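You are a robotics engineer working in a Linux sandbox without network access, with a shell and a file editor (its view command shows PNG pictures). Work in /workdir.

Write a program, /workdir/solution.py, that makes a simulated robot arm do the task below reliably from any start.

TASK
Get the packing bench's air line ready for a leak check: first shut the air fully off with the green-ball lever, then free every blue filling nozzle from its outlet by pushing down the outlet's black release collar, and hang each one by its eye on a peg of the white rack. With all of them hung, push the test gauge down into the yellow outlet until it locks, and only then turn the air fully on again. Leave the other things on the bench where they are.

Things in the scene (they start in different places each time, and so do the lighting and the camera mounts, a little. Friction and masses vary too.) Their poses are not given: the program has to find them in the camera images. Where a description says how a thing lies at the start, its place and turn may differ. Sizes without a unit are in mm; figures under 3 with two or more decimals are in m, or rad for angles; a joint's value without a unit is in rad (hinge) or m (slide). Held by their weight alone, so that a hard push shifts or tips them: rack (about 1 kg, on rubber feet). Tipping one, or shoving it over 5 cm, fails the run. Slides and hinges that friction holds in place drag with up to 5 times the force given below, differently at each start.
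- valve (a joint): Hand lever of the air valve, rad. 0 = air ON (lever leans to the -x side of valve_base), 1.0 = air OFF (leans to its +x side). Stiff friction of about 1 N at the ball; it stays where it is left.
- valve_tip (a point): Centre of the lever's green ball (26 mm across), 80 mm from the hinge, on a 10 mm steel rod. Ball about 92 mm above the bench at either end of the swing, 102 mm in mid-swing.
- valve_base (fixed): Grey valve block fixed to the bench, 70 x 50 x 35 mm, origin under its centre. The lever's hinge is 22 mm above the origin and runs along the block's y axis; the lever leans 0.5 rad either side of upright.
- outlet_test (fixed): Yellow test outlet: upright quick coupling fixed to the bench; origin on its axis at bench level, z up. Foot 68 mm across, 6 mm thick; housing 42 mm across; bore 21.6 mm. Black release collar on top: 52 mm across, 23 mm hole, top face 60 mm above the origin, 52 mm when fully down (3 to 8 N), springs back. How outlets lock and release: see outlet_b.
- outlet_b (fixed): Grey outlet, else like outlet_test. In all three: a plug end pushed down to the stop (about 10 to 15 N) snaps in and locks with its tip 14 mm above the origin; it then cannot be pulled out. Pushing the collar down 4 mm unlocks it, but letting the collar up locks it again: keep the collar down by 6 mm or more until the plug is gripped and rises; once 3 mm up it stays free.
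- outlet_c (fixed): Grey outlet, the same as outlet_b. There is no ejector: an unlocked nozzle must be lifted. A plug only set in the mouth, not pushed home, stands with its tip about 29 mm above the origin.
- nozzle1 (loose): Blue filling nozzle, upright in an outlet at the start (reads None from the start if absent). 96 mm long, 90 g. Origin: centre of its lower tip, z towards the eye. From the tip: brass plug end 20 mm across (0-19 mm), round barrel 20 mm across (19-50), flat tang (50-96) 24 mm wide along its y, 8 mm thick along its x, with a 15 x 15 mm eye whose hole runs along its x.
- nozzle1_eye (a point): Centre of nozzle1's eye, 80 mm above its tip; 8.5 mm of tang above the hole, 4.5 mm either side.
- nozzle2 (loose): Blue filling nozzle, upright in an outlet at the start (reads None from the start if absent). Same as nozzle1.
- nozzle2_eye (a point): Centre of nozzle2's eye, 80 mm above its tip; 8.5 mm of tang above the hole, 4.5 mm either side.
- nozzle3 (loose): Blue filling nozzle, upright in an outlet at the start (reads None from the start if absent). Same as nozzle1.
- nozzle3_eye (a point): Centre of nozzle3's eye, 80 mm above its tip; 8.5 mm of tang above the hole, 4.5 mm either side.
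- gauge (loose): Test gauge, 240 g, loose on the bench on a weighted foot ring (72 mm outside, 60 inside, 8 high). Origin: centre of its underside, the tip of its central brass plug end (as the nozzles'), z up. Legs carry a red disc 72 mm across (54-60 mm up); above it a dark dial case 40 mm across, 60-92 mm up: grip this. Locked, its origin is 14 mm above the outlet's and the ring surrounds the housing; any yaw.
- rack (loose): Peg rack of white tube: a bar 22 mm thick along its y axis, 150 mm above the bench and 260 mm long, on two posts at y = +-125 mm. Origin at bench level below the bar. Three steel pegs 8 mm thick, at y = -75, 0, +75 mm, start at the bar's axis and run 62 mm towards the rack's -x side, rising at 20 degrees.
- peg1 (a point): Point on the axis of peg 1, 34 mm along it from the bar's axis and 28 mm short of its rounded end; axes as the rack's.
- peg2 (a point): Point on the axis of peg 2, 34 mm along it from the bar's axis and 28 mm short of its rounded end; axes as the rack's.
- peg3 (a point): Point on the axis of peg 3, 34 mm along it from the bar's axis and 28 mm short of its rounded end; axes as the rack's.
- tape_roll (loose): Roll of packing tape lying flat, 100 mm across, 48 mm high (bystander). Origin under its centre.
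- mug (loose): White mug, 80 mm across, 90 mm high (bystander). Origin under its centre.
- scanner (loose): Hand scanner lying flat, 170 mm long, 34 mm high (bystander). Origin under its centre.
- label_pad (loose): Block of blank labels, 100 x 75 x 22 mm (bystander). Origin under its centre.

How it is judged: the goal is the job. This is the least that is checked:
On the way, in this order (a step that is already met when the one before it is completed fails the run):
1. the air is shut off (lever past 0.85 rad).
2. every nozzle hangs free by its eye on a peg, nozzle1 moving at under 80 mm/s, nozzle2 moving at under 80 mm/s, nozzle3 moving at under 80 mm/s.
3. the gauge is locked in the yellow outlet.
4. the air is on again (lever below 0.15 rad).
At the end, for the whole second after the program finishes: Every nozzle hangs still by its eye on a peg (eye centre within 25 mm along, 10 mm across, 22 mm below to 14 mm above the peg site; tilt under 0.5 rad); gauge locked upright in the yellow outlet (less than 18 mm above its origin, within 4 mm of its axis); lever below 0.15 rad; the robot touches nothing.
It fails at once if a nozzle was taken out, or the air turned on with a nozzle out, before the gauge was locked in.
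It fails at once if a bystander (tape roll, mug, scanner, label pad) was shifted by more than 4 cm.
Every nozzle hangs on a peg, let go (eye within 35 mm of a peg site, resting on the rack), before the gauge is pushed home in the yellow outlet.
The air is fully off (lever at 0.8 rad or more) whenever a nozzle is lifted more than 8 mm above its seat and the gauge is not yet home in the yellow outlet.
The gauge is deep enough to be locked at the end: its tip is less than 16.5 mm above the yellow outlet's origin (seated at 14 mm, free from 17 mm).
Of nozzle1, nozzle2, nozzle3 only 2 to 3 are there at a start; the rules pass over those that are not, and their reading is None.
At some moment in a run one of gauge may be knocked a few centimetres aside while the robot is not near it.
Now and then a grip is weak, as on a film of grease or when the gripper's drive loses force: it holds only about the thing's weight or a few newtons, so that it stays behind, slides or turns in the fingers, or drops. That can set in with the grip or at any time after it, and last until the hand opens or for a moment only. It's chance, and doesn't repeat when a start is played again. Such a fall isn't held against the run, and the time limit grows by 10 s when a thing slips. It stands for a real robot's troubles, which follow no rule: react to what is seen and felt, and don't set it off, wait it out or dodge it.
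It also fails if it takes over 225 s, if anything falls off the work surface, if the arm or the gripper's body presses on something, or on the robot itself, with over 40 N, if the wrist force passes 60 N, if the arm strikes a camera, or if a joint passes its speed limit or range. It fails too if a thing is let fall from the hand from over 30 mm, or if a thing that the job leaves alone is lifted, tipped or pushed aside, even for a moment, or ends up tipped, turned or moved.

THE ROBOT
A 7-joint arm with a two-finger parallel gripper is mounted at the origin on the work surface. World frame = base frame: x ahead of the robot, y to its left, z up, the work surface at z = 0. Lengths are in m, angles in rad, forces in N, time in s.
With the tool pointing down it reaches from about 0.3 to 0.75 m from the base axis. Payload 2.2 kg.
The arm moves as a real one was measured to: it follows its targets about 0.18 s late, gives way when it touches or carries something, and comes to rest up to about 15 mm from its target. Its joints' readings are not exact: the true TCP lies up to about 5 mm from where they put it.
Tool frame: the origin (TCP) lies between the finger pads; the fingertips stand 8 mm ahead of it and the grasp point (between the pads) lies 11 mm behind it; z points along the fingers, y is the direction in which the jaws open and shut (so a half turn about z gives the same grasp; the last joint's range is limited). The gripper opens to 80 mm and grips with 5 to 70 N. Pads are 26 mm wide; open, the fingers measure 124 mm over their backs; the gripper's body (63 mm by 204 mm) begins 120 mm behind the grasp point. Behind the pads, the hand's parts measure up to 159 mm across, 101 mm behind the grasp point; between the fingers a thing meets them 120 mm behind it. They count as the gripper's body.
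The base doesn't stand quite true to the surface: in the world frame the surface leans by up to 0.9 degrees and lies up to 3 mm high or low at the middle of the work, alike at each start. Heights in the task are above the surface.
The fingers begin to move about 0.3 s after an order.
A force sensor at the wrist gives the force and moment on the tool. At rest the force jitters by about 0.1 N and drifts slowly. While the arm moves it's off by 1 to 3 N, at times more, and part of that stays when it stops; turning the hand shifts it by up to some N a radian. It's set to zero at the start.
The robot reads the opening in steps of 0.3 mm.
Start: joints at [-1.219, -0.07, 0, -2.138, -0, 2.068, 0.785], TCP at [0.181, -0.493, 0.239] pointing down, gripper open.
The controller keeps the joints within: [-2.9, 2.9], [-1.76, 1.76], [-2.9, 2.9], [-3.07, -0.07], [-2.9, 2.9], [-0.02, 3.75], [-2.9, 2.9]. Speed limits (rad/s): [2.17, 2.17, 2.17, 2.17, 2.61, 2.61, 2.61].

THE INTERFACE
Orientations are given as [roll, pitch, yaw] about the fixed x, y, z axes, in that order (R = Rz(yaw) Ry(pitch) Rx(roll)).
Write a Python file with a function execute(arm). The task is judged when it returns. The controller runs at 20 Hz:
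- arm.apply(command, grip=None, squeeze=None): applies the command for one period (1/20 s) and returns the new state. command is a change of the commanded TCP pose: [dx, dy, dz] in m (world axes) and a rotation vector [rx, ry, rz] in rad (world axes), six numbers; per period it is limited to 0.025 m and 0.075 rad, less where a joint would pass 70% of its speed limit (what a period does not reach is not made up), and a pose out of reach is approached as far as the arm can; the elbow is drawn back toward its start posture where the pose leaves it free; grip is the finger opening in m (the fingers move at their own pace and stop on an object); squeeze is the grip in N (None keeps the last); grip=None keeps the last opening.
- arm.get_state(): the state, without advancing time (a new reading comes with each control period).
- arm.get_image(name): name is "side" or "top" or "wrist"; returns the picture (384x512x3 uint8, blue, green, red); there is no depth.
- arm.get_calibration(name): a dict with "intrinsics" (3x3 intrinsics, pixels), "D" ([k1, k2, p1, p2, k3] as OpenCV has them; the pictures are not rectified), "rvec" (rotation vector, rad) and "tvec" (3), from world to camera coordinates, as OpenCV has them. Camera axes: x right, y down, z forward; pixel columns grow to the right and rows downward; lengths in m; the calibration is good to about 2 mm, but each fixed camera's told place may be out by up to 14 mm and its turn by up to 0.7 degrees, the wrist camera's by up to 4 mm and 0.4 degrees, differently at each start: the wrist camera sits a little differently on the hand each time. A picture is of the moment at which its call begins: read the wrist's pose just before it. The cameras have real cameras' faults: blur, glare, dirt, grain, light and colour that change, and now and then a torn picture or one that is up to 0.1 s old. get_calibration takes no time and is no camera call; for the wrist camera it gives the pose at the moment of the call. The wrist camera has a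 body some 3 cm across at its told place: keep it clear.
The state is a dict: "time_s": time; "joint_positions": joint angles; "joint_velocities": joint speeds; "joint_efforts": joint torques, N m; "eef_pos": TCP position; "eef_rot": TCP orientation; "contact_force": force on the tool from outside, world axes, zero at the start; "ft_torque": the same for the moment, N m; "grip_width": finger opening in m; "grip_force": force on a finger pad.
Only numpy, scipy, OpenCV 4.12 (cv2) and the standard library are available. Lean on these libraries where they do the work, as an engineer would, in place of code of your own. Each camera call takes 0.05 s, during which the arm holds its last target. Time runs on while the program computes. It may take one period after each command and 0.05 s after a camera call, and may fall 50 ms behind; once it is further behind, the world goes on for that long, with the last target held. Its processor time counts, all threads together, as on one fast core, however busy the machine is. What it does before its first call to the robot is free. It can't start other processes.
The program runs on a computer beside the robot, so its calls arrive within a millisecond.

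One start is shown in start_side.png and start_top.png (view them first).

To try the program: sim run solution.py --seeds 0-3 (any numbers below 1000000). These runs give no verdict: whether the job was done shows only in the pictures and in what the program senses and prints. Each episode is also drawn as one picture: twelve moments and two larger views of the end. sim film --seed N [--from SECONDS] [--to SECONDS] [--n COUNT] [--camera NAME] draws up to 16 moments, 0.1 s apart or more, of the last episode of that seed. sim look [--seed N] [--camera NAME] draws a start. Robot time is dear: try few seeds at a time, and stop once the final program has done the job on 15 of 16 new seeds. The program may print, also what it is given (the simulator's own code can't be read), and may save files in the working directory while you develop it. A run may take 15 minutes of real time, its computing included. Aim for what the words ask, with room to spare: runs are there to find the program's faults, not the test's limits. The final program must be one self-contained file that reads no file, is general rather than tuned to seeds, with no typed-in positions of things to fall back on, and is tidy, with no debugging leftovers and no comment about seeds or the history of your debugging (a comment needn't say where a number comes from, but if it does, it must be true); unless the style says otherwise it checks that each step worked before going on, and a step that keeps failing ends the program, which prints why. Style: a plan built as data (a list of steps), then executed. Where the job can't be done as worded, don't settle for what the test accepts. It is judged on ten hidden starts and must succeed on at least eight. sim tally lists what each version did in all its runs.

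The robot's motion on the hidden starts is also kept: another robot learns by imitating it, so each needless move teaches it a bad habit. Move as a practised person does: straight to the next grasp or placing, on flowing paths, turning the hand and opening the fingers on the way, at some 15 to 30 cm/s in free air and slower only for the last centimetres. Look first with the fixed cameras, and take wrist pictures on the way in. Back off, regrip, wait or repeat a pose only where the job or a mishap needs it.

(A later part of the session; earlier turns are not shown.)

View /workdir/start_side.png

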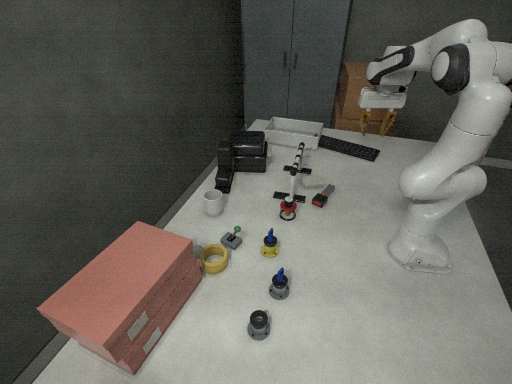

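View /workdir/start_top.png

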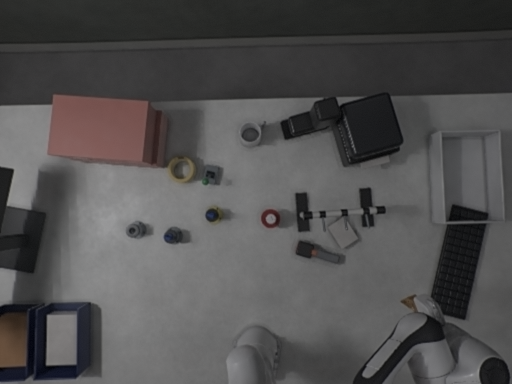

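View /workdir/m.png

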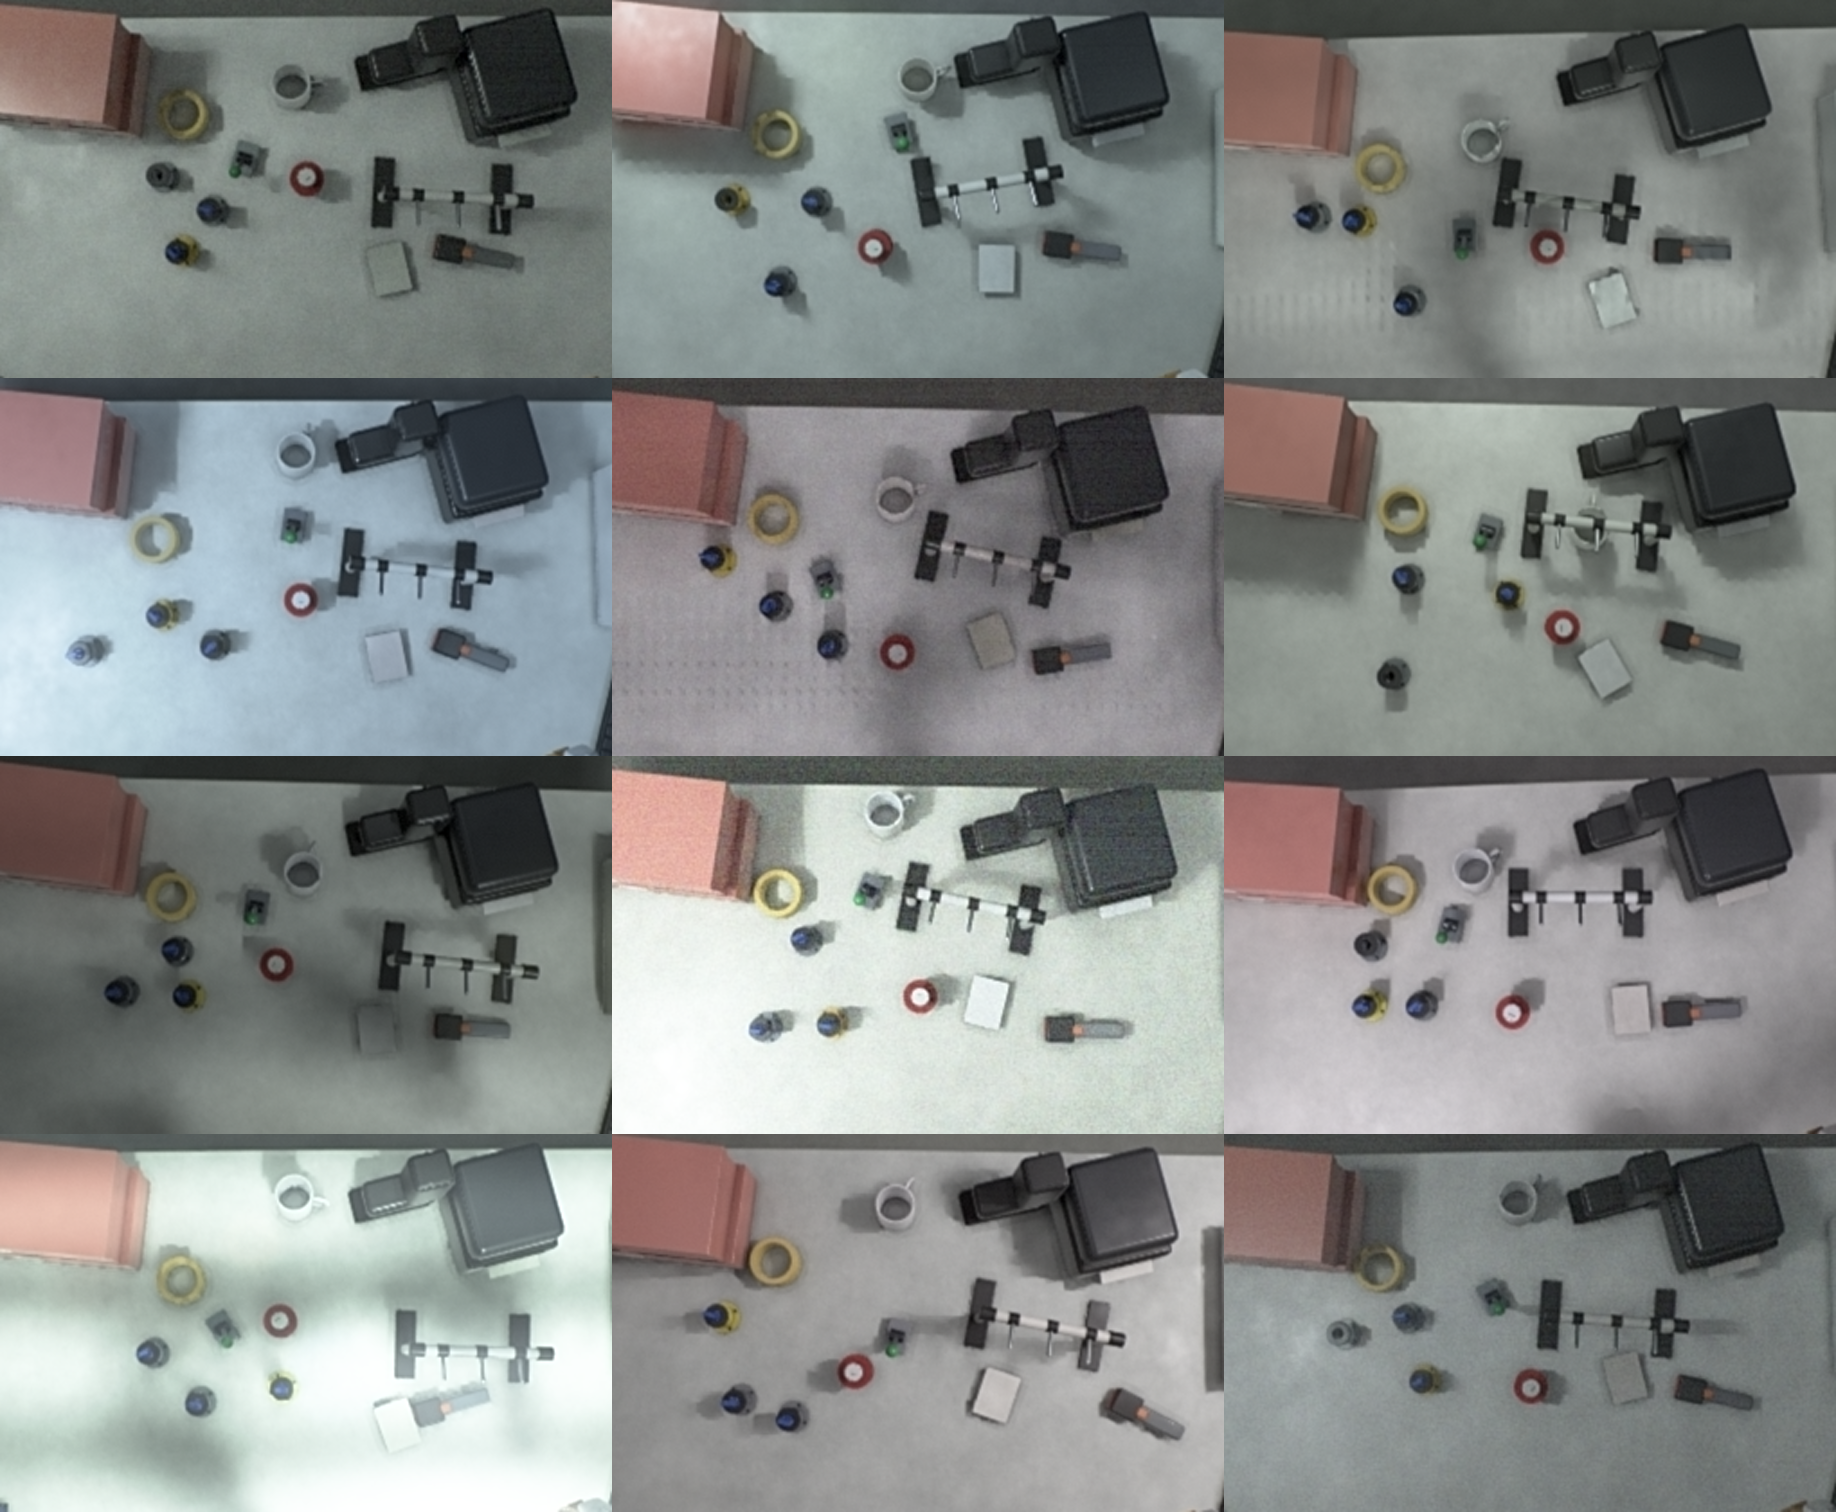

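```bash
cd /workdir; rm data/*; cat > dev/probe0.py <<'E'
import numpy as np, cv2, pickle, zlib
def execute(arm):
    d={'s':arm.get_state()}
    for n in ['top','side','wrist']:
        d[n]=(arm.get_calibration(n),[arm.get_image(n) for _ in range(3 if n!='wrist' else 2)])
    k='%08x'%zlib.crc32(d['top'][1][0].tobytes())
    pickle.dump(d,open('/workdir/data/tmp_%s.pkl'%k,'wb')); print('ID',k)
E
cat > dev/run.py <<'E'
import sys,subprocess,re,os
prog,seeds,tag=sys.argv[1:4]
out=subprocess.run(['sim','run',prog,'--seeds',seeds],capture_output=True,text=True); out=out.stdout+out.stderr
seed=None
for l in out.splitlines():
    m=re.match(r'seed (\d+):',l)
    if m: seed=m[1]
    m=re.search(r'ID ([0-9a-f]{8})',l)
    if m: os.rename('/workdir/data/tmp_%s.pkl'%m[1],'/workdir/data/%s_%s.pkl'%(tag,seed))
print(out)
E
time python3 dev/run.py dev/probe0.py 0-29 still | tail -8; ls data pics
```

```text
  printed:
    ID 22a9a8b1
seed 29: ran (1.7 s)
  peaks (forces smoothed over 0.04 s; joint_speed as a share of its limit): {'wrist_N': 0.11, 'joint_speed': 0.0}
  printed:
    ID 51049ad4
30 run

data:
still_0.pkl
still_1.pkl
still_10.pkl
still_11.pkl
still_12.pkl
still_13.pkl
still_14.pkl
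still_15.pkl
still_16.pkl
still_17.pkl
still_18.pkl
still_19.pkl
still_2.pkl
still_20.pkl
still_21.pkl
still_22.pkl
still_23.pkl
still_24.pkl
still_25.pkl
still_26.pkl
still_27.pkl
still_28.pkl
still_29.pkl
still_3.pkl
still_4.pkl
still_5.pkl
still_6.pkl
still_7.pkl
still_8.pkl
still_9.pkl

pics:
look_1.png
look_10.png
look_11.png
look_12.png
look_13.png
look_14.png
look_2.png
look_3.png
look_4.png
look_5.png
look_6.png
look_7.png
look_8.png
look_9.png

real	2m43.582s
user	0m0.132s
sys	0m0.045s
```

```bash
cd /workdir; cat > dev/u.py <<'E'
import pickle,cv2,numpy as np,sys
sys.path.insert(0,'/workdir')
np.set_printoptions(precision=4,suppress=True,linewidth=170)
def load(t,s): return pickle.load(open('/workdir/data/%s_%s.pkl'%(t,s),'rb'))
def mont(ims,n,f='/workdir/m.png'):
    ims=list(ims)
    while len(ims)%n: ims.append(ims[0]*0)
    cv2.imwrite(f,np.vstack([np.hstack(ims[i:i+n]) for i in range(0,len(ims),n)]))
def txt(im,t,p=(5,18)):
    im=np.ascontiguousarray(im); cv2.putText(im,str(t),p,0,.6,(0,255,255),2); return im
def ortho(c,im,z,res=.002,xr=(.25,.95),yr=(-.55,.55)):
    X,Y=np.meshgrid(np.arange(xr[1],xr[0],-res),np.arange(yr[1],yr[0],-res),indexing='ij')
    P=np.stack([X,Y,X*0+z],-1).reshape(-1,3)
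    uv=cv2.projectPoints(P,c['rvec'],c['tvec'],c['intrinsics'],c['D'])[0].reshape(*X.shape,2).astype('f4')
    return cv2.remap(im,uv,None,cv2.INTER_CUBIC)
E
cd dev; python3 -c "
from u import *
for a,f in ((0,'m'),(15,'m2')):
  mont([txt(ortho(d['top'][0],np.median(d['top'][1],0).astype('u1'),.06,.0018,(.3,.9)),s) for s in range(a,a+15) for d in [load('still',s)]],3,'/workdir/%s.png'%f)
mont([txt(cv2.resize(d['side'][1][0][130:350,170:370],None,fx=1.6,fy=1.6),s) for s in range(30) for d in [load('still',s)]],6,'/workdir/m3.png')
"
```

View /workdir/m.png

View /workdir/m2.png

View /workdir/m3.png

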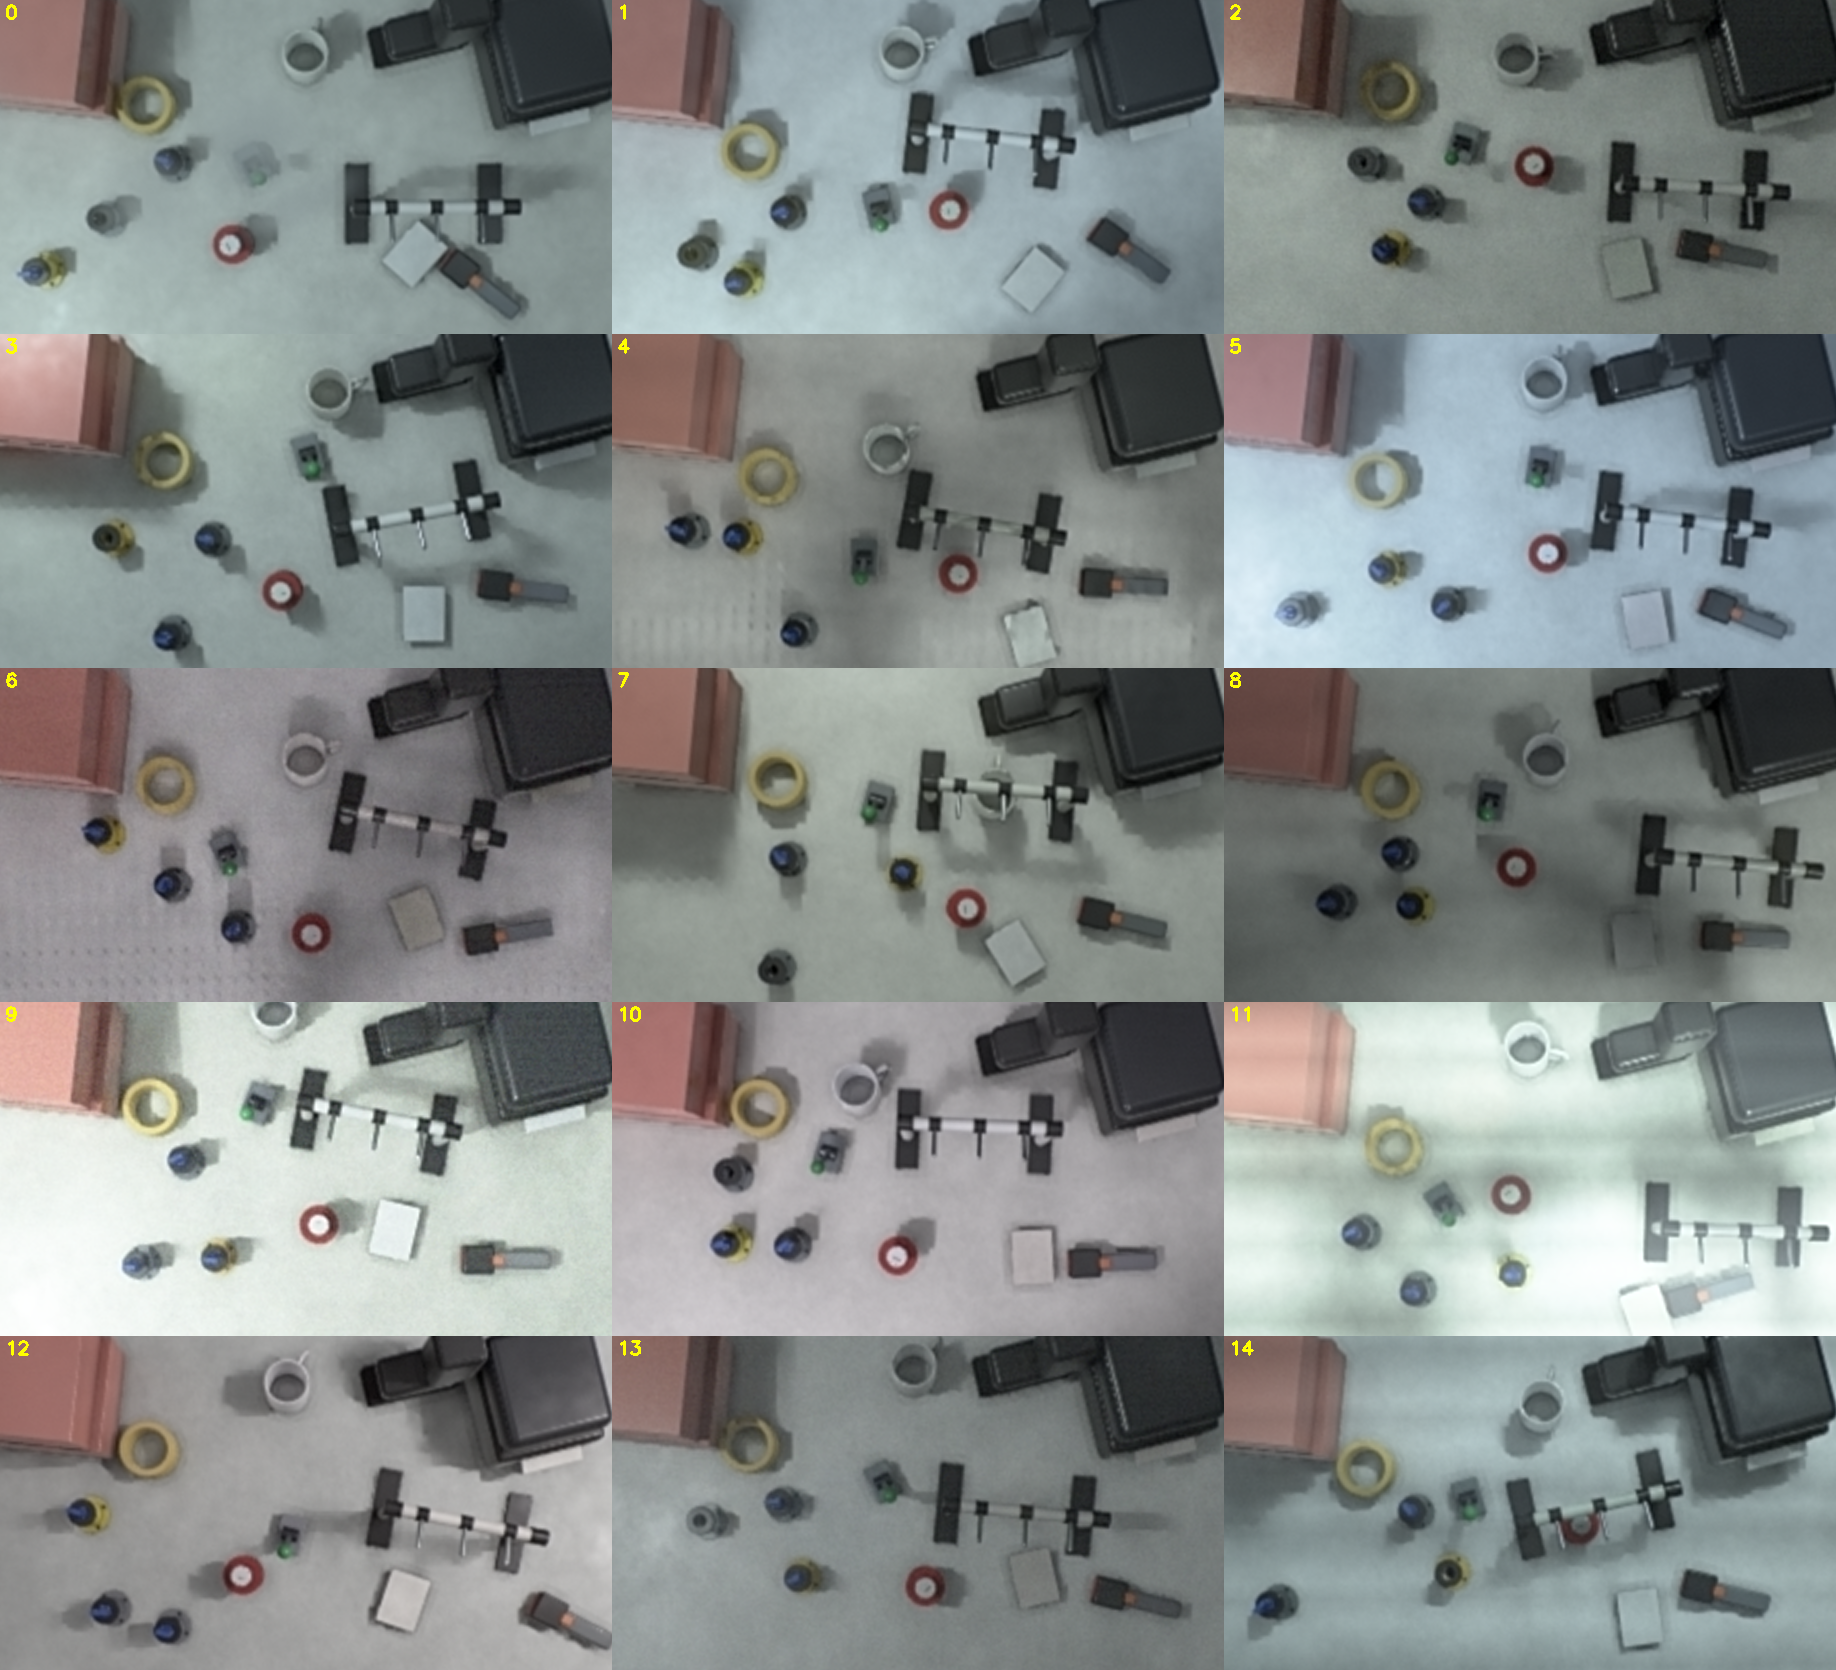

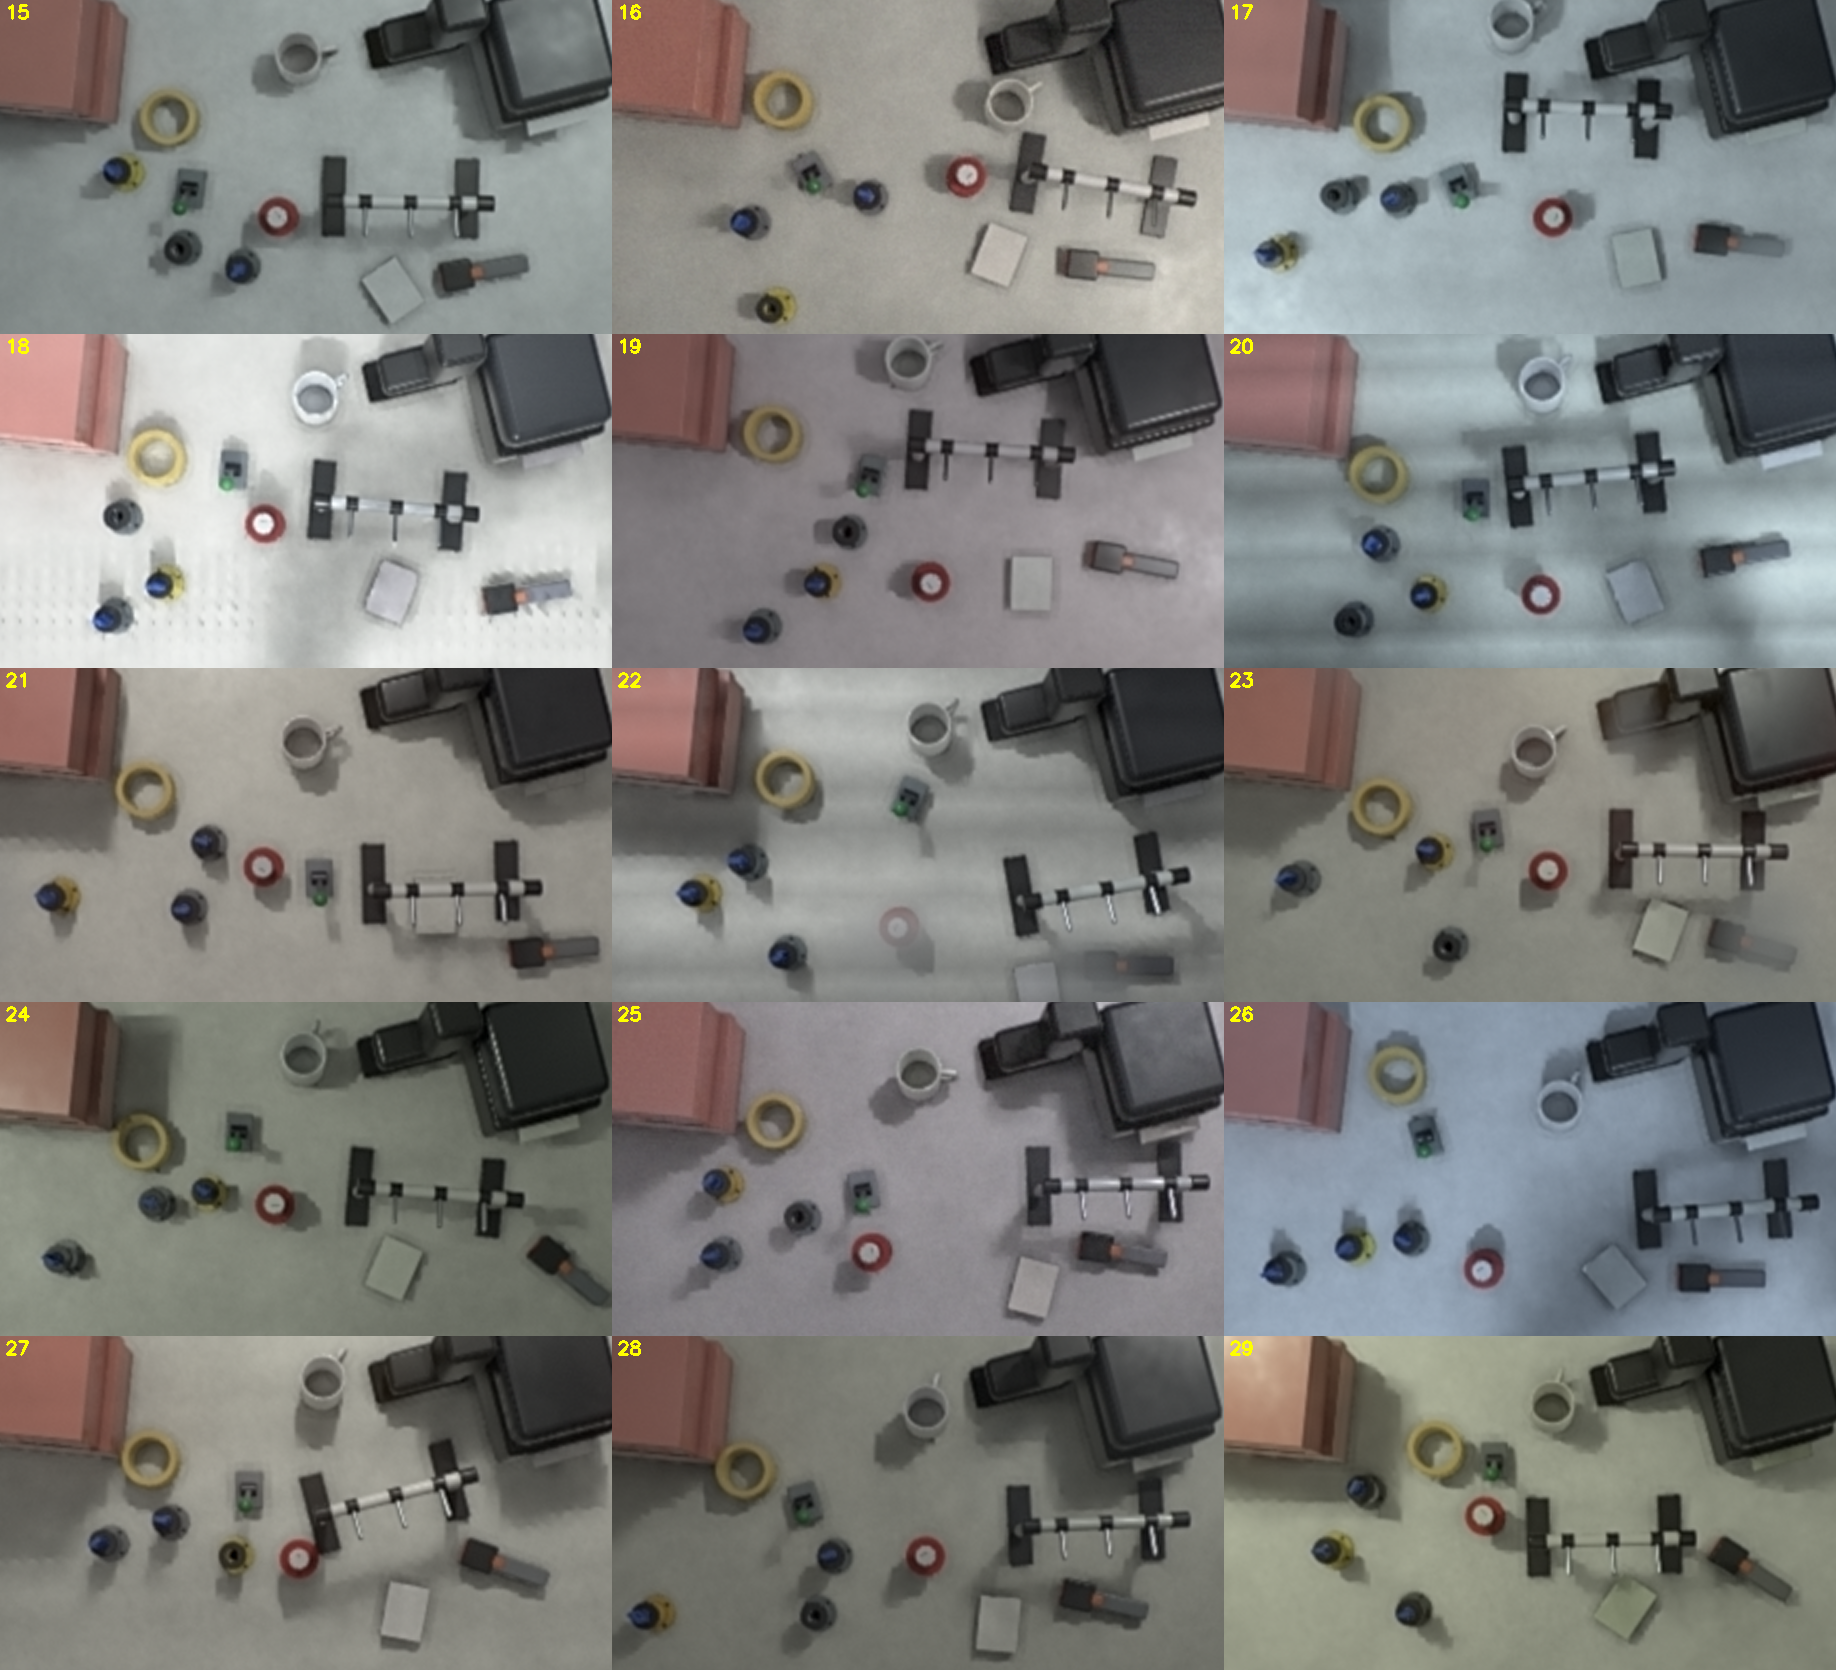

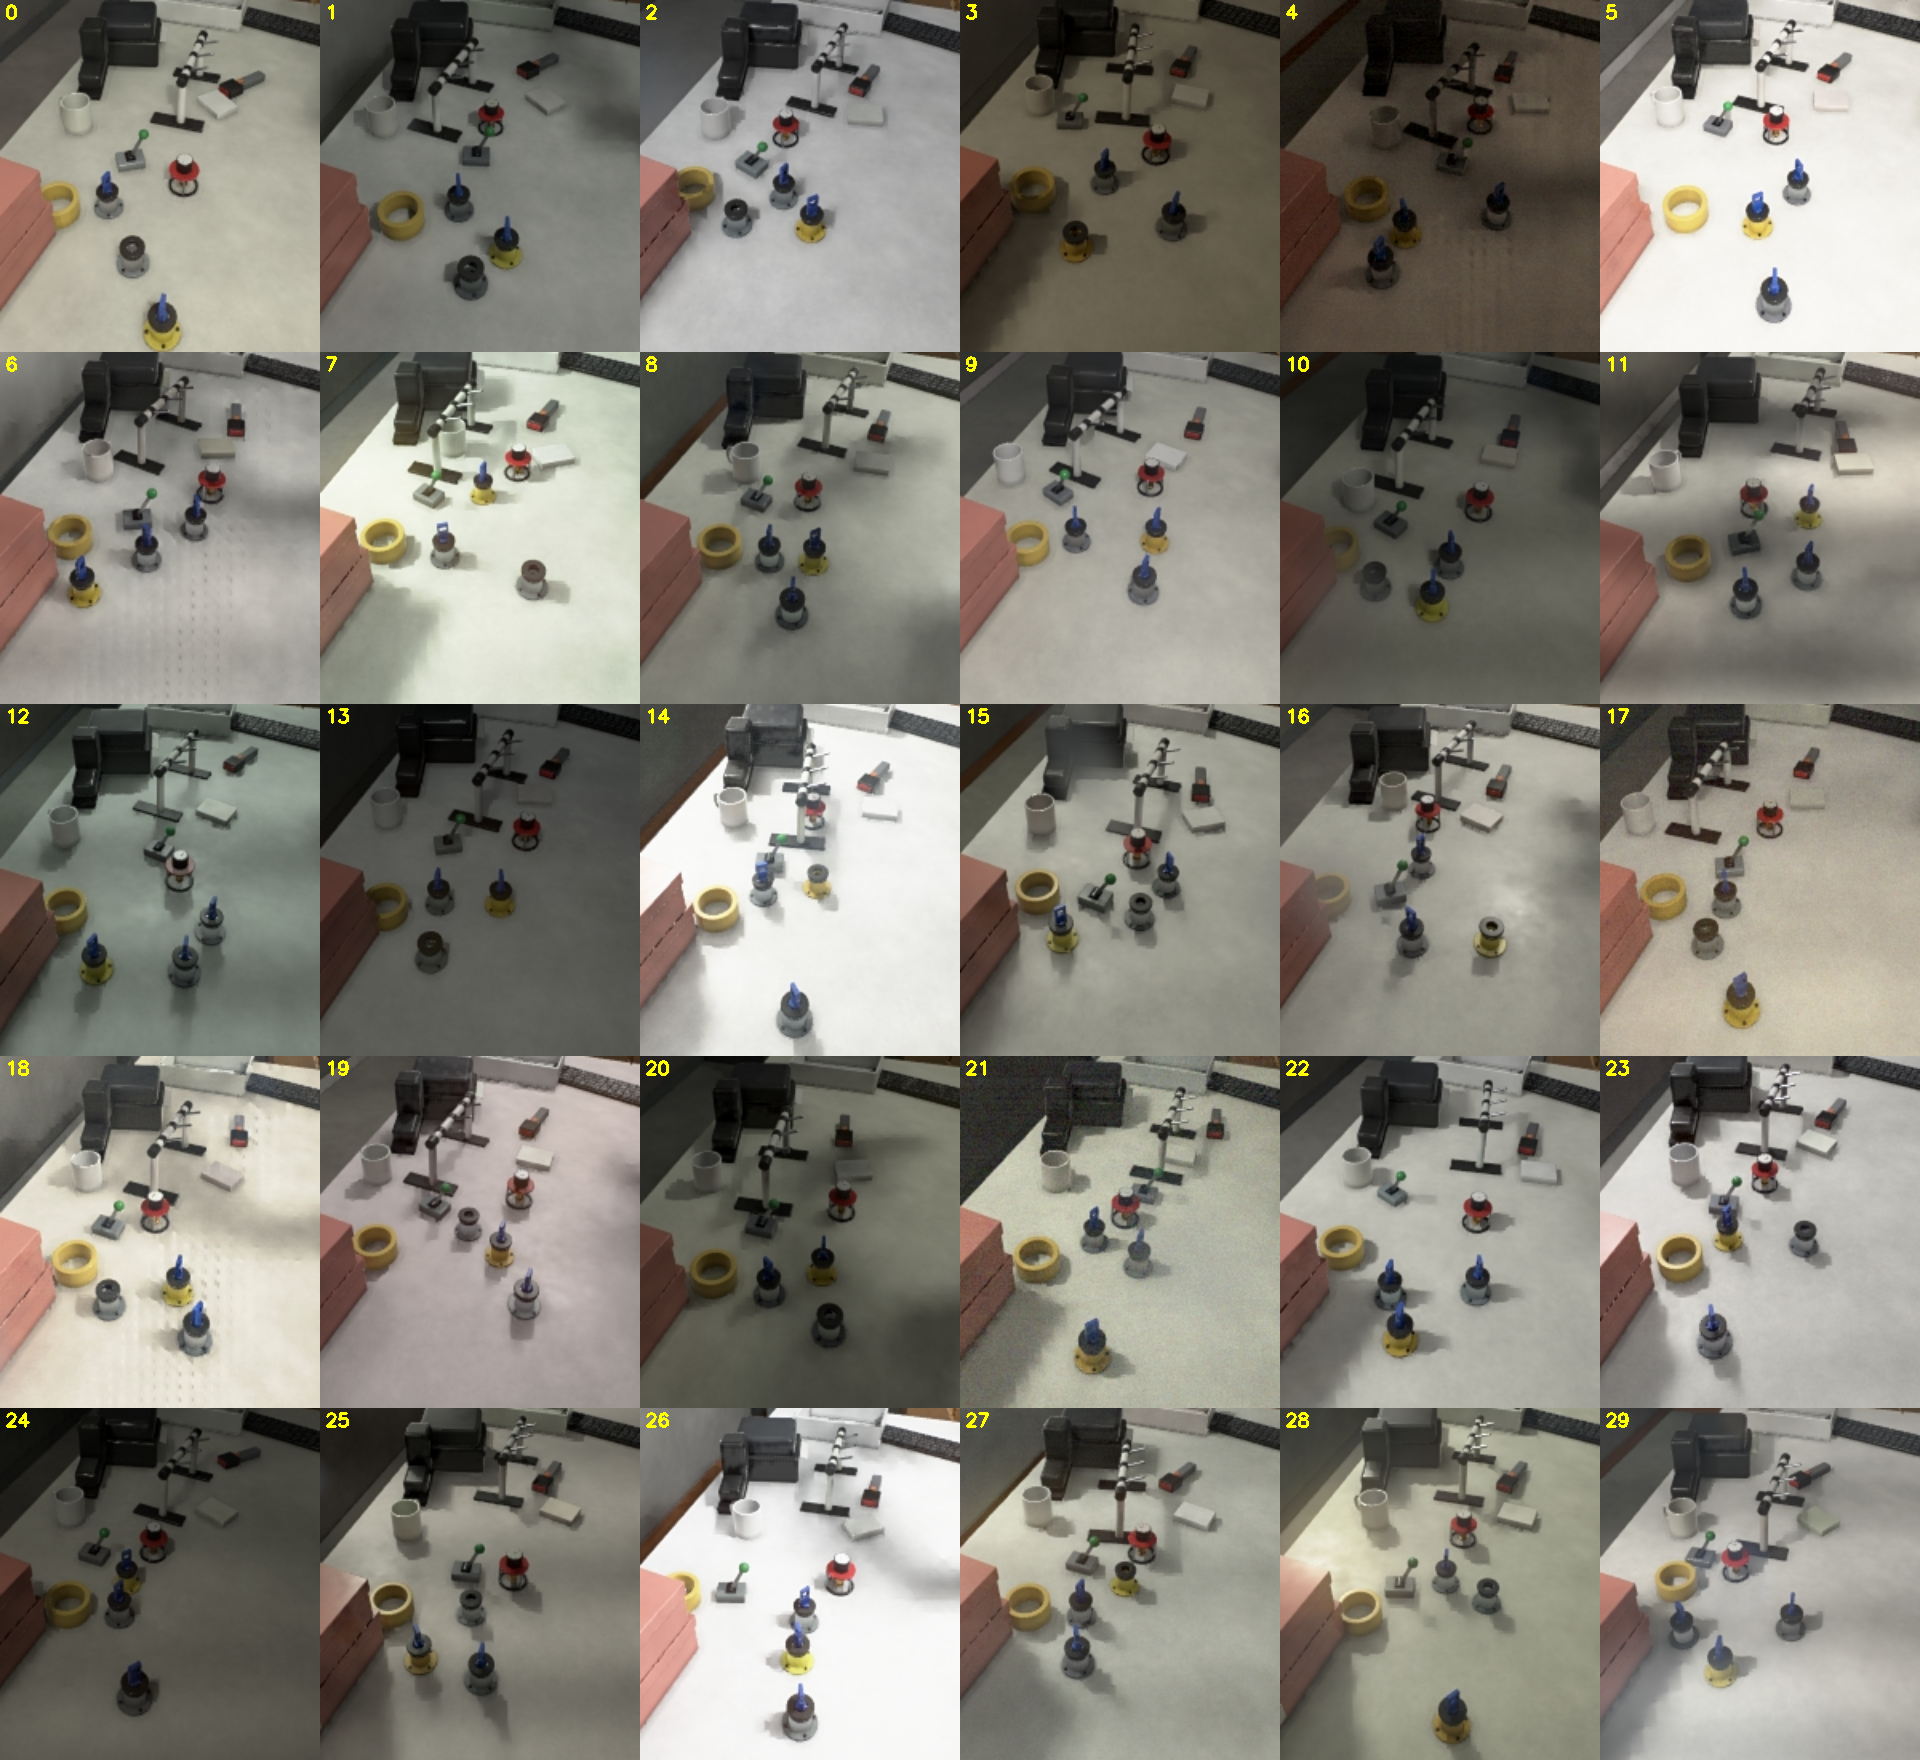

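```bash
cd /workdir; cat > dev/probe1.py <<'E'
import numpy as np, cv2, pickle, zlib
from scipy.spatial.transform import Rotation as Ro
def down(y): return Ro.from_euler('xyz',[np.pi,0,y])
def execute(arm):
    s=arm.get_state(); L=[];I=[]
    C={'p':s['eef_pos'].copy(),'R':Ro.from_euler('xyz',s['eef_rot'])}
    def step(p,R,**k):
        s=arm.apply(np.r_[p-C['p'],(R*C['R'].inv()).as_rotvec()],**k); C['p']=p.copy();C['R']=R
        L.append(dict(s,cp=p.copy(),cr=R.as_rotvec())); return s
    def mv(p,R,T,hold=.8,**k):
        p=np.array(p,float);p0=C['p'];R0=C['R'];n=int(T*20);w=(R*R0.inv()).as_rotvec()
        for i in range(1,n+1):
            u=i/n;u=u*u*(3-2*u); step(p0+(p-p0)*u,Ro.from_rotvec(w*u)*R0,**k)
        for i in range(int(hold*20)): step(p,R)
        s=arm.get_state(); print(round(s['time_s'],2),p,'err',(s['eef_pos']-p)*1e3,(Ro.from_euler('xyz',s['eef_rot'])*R.inv()).as_rotvec(),s['contact_force'],s['grip_width'])
    def pic(t):
        s=arm.get_state();c=arm.get_calibration('wrist');I.append((t,s,c,arm.get_image('wrist')))
    np.set_printoptions(precision=3,suppress=True,linewidth=150)
    pic('start')
    mv([.47,-.305,.27],down(0),2);pic('rack')
    mv([.48,-.23,.2],down(0),1,grip=.024);pic('peg')
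    mv([.48,-.23,.15],down(0),.6);pic('peg')
    mv([.48,-.23,.22],down(0),.6,hold=0,grip=.08)
    mv([.59,-.008,.17],down(0),1.4);pic('gauge')
    mv([.6,-.008,.12],down(0),.6);pic('gauge')
    mv([.6,-.008,.17],down(0),.5,hold=0)
    mv([.61,.133,.16],down(0),1);pic('valve')
    mv([.6,.298,.14],down(0),1);pic('empty')
    mv([.536,.188,.18],down(0),1,grip=.05);pic('noz')
    mv([.536,.188,.13],down(0),.6);pic('noz')
    mv([.452,.257,.14],down(0),1);pic('noz')
    p=np.array([.452,.257,.16]);mv(p,down(0),.4)
    for ax in range(3):
        d=np.eye(3)[ax]*.015
        mv(p+d,down(0),1.5,.3);mv(p-d,down(0),2.5,.3);mv(p,down(0),.5,.3)
    mv([.42,.1,.08],down(0),1.5,grip=0);pic('closed')
    mv([.42,.1,.025],down(0),.8,.3)
    f0=arm.get_state()['contact_force'][2]
    for i in range(100):
        s=step(C['p']-[0,0,.001],C['R'])
        if s['contact_force'][2]-f0>20:break
    mv(C['p'],C['R'],.1);pic('press')
    mv([.42,.1,.08],down(0),1.5)
    k='%08x'%zlib.crc32(I[0][3].tobytes())
    pickle.dump((L,I),open('/workdir/data/tmp_%s.pkl'%k,'wb')); print('ID',k)
E
time python3 dev/run.py dev/probe1.py 2 p1; cd dev; python3 -c "
from u import *
L,I=load('p1',2)
mont([txt(i[3],i[0]) for i in I],4)"
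```

View /workdir/m.png

```text
seed 2: ran (47.7 s)
  peaks (forces smoothed over 0.04 s; joint_speed as a share of its limit): {'wrist_N': 24.0, 'joint_speed': 0.24}
  printed:
    2.85 [ 0.47  -0.305  0.27 ] err [-2.399  3.756 -0.905] [-0.008 -0.01  -0.026] [-0.093  0.569 -0.152] 0.08045999999999999
    4.7 [ 0.48 -0.23  0.2 ] err [ 0.932 -1.012  1.855] [0.005 0.01  0.015] [0.168 0.467 0.302] 0.024138
    6.15 [ 0.48 -0.23  0.15] err [0.419 0.723 1.185] [0.01  0.007 0.013] [-0.097  0.603  0.099] 0.024138
    6.8 [ 0.48 -0.23  0.22] err [  1.851  -1.266 -22.466] [-0.003 -0.004  0.013] [2.271 1.65  0.225] 0.049766
    9.0 [ 0.59  -0.008  0.17 ] err [-7.188  1.36   0.43 ] [0.01  0.003 0.009] [-0.102  0.466 -0.12 ] 0.07986399999999999
    10.45 [ 0.6   -0.008  0.12 ] err [-6.263  1.371 -1.158] [0.01  0.009 0.008] [-0.086  0.425 -0.205] 0.07986399999999999
    11.0 [ 0.6   -0.008  0.17 ] err [  1.325  -0.096 -22.971] [ 0.003 -0.004  0.008] [ 0.099  0.37  -0.302] 0.07986399999999999
    12.8 [0.61  0.133 0.16 ] err [-4.393 -0.394  0.041] [ 0.011 -0.006  0.01 ] [-0.066  0.559  0.008] 0.07986399999999999
    14.65 [0.6   0.298 0.14 ] err [-4.406 -1.73   0.298] [ 0.013 -0.001  0.008] [-0.041  0.698  0.042] 0.07986399999999999
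    16.5 [0.536 0.188 0.18 ] err [ 5.209 -1.734 -0.917] [-0.026  0.006 -0.019] [ 0.23   0.354 -0.08 ] 0.050064
    17.95 [0.536 0.188 0.13 ] err [ 1.33  -2.208  0.458] [-0.022  0.004 -0.017] [-0.152  0.417 -0.128] 0.050064
    19.8 [0.452 0.257 0.14 ] err [ 6.622 -2.094 -1.958] [-0.02   0.008  0.02 ] [0.083 0.457 0.009] 0.050064
    21.05 [0.452 0.257 0.16 ] err [ 7.848 -1.88  -2.758] [-0.012 -0.01   0.017] [-0.035  0.555 -0.145] 0.050064
    22.85 [0.467 0.257 0.16 ] err [-1.349 -6.308 -0.223] [-0.009 -0.015  0.005] [-0.191  0.317 -0.212] 0.050064
    25.65 [0.437 0.257 0.16 ] err [ 9.672 -0.936 -2.824] [-0.016 -0.002  0.02 ] [-0.137  0.518  0.004] 0.050064
    26.45 [0.452 0.257 0.16 ] err [-1.836 -6.151 -2.405] [-0.016 -0.003  0.007] [-0.282  0.35  -0.252] 0.050064
    28.25 [0.452 0.272 0.16 ] err [-1.338 -8.905  0.032] [-0.012 -0.01   0.018] [ 0.12   0.351 -0.104] 0.050064
    31.05 [0.452 0.242 0.16 ] err [ 6.517  3.413 -1.549] [-0.014 -0.006 -0.019] [-0.06   0.437 -0.175] 0.050064
    31.85 [0.452 0.257 0.16 ] err [ 3.043 -5.204 -1.547] [-0.014 -0.006 -0.005] [ 0.098  0.505 -0.185] 0.050064
    33.65 [0.452 0.257 0.175] err [ 4.062 -4.749 -6.644] [-0.012 -0.01  -0.005] [-0.147  0.518 -0.164] 0.050064
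    36.45 [0.452 0.257 0.145] err [ 3.166 -5.083  3.925] [-0.018  0.002 -0.004] [-0.286  0.515 -0.08 ] 0.050064
    37.25 [0.452 0.257 0.16 ] err [ 4.929 -4.082 -5.274] [-0.013 -0.008 -0.004] [-0.05   0.551 -0.158] 0.050064
    39.55 [0.42 0.1  0.08] err [ 4.604  1.401 -3.497] [-0.011  0.016 -0.023] [ 0.01   0.412 -0.295] 0.000596
    40.7 [0.42  0.1   0.025] err [-0.642 -1.619  0.768] [-0.017  0.007 -0.015] [-0.14   0.706  0.181] 0.000596
    44.05 [ 0.42   0.1   -0.024] err [-0.14  -1.362 27.486] [-0.012  0.    -0.015] [-8.089 -1.712 22.664] 0.000596
    46.4 [0.42 0.1  0.08] err [ 0.611 -0.31  -5.523] [-0.008 -0.006 -0.016] [-0.092  0.57  -0.192] 0.000596
    ID ebc0d64e
seed 2 drawn, picture: /workdir/pics/film_33_2.png
1 run


real	2m38.833s
user	0m0.144s
sys	0m0.052s
```

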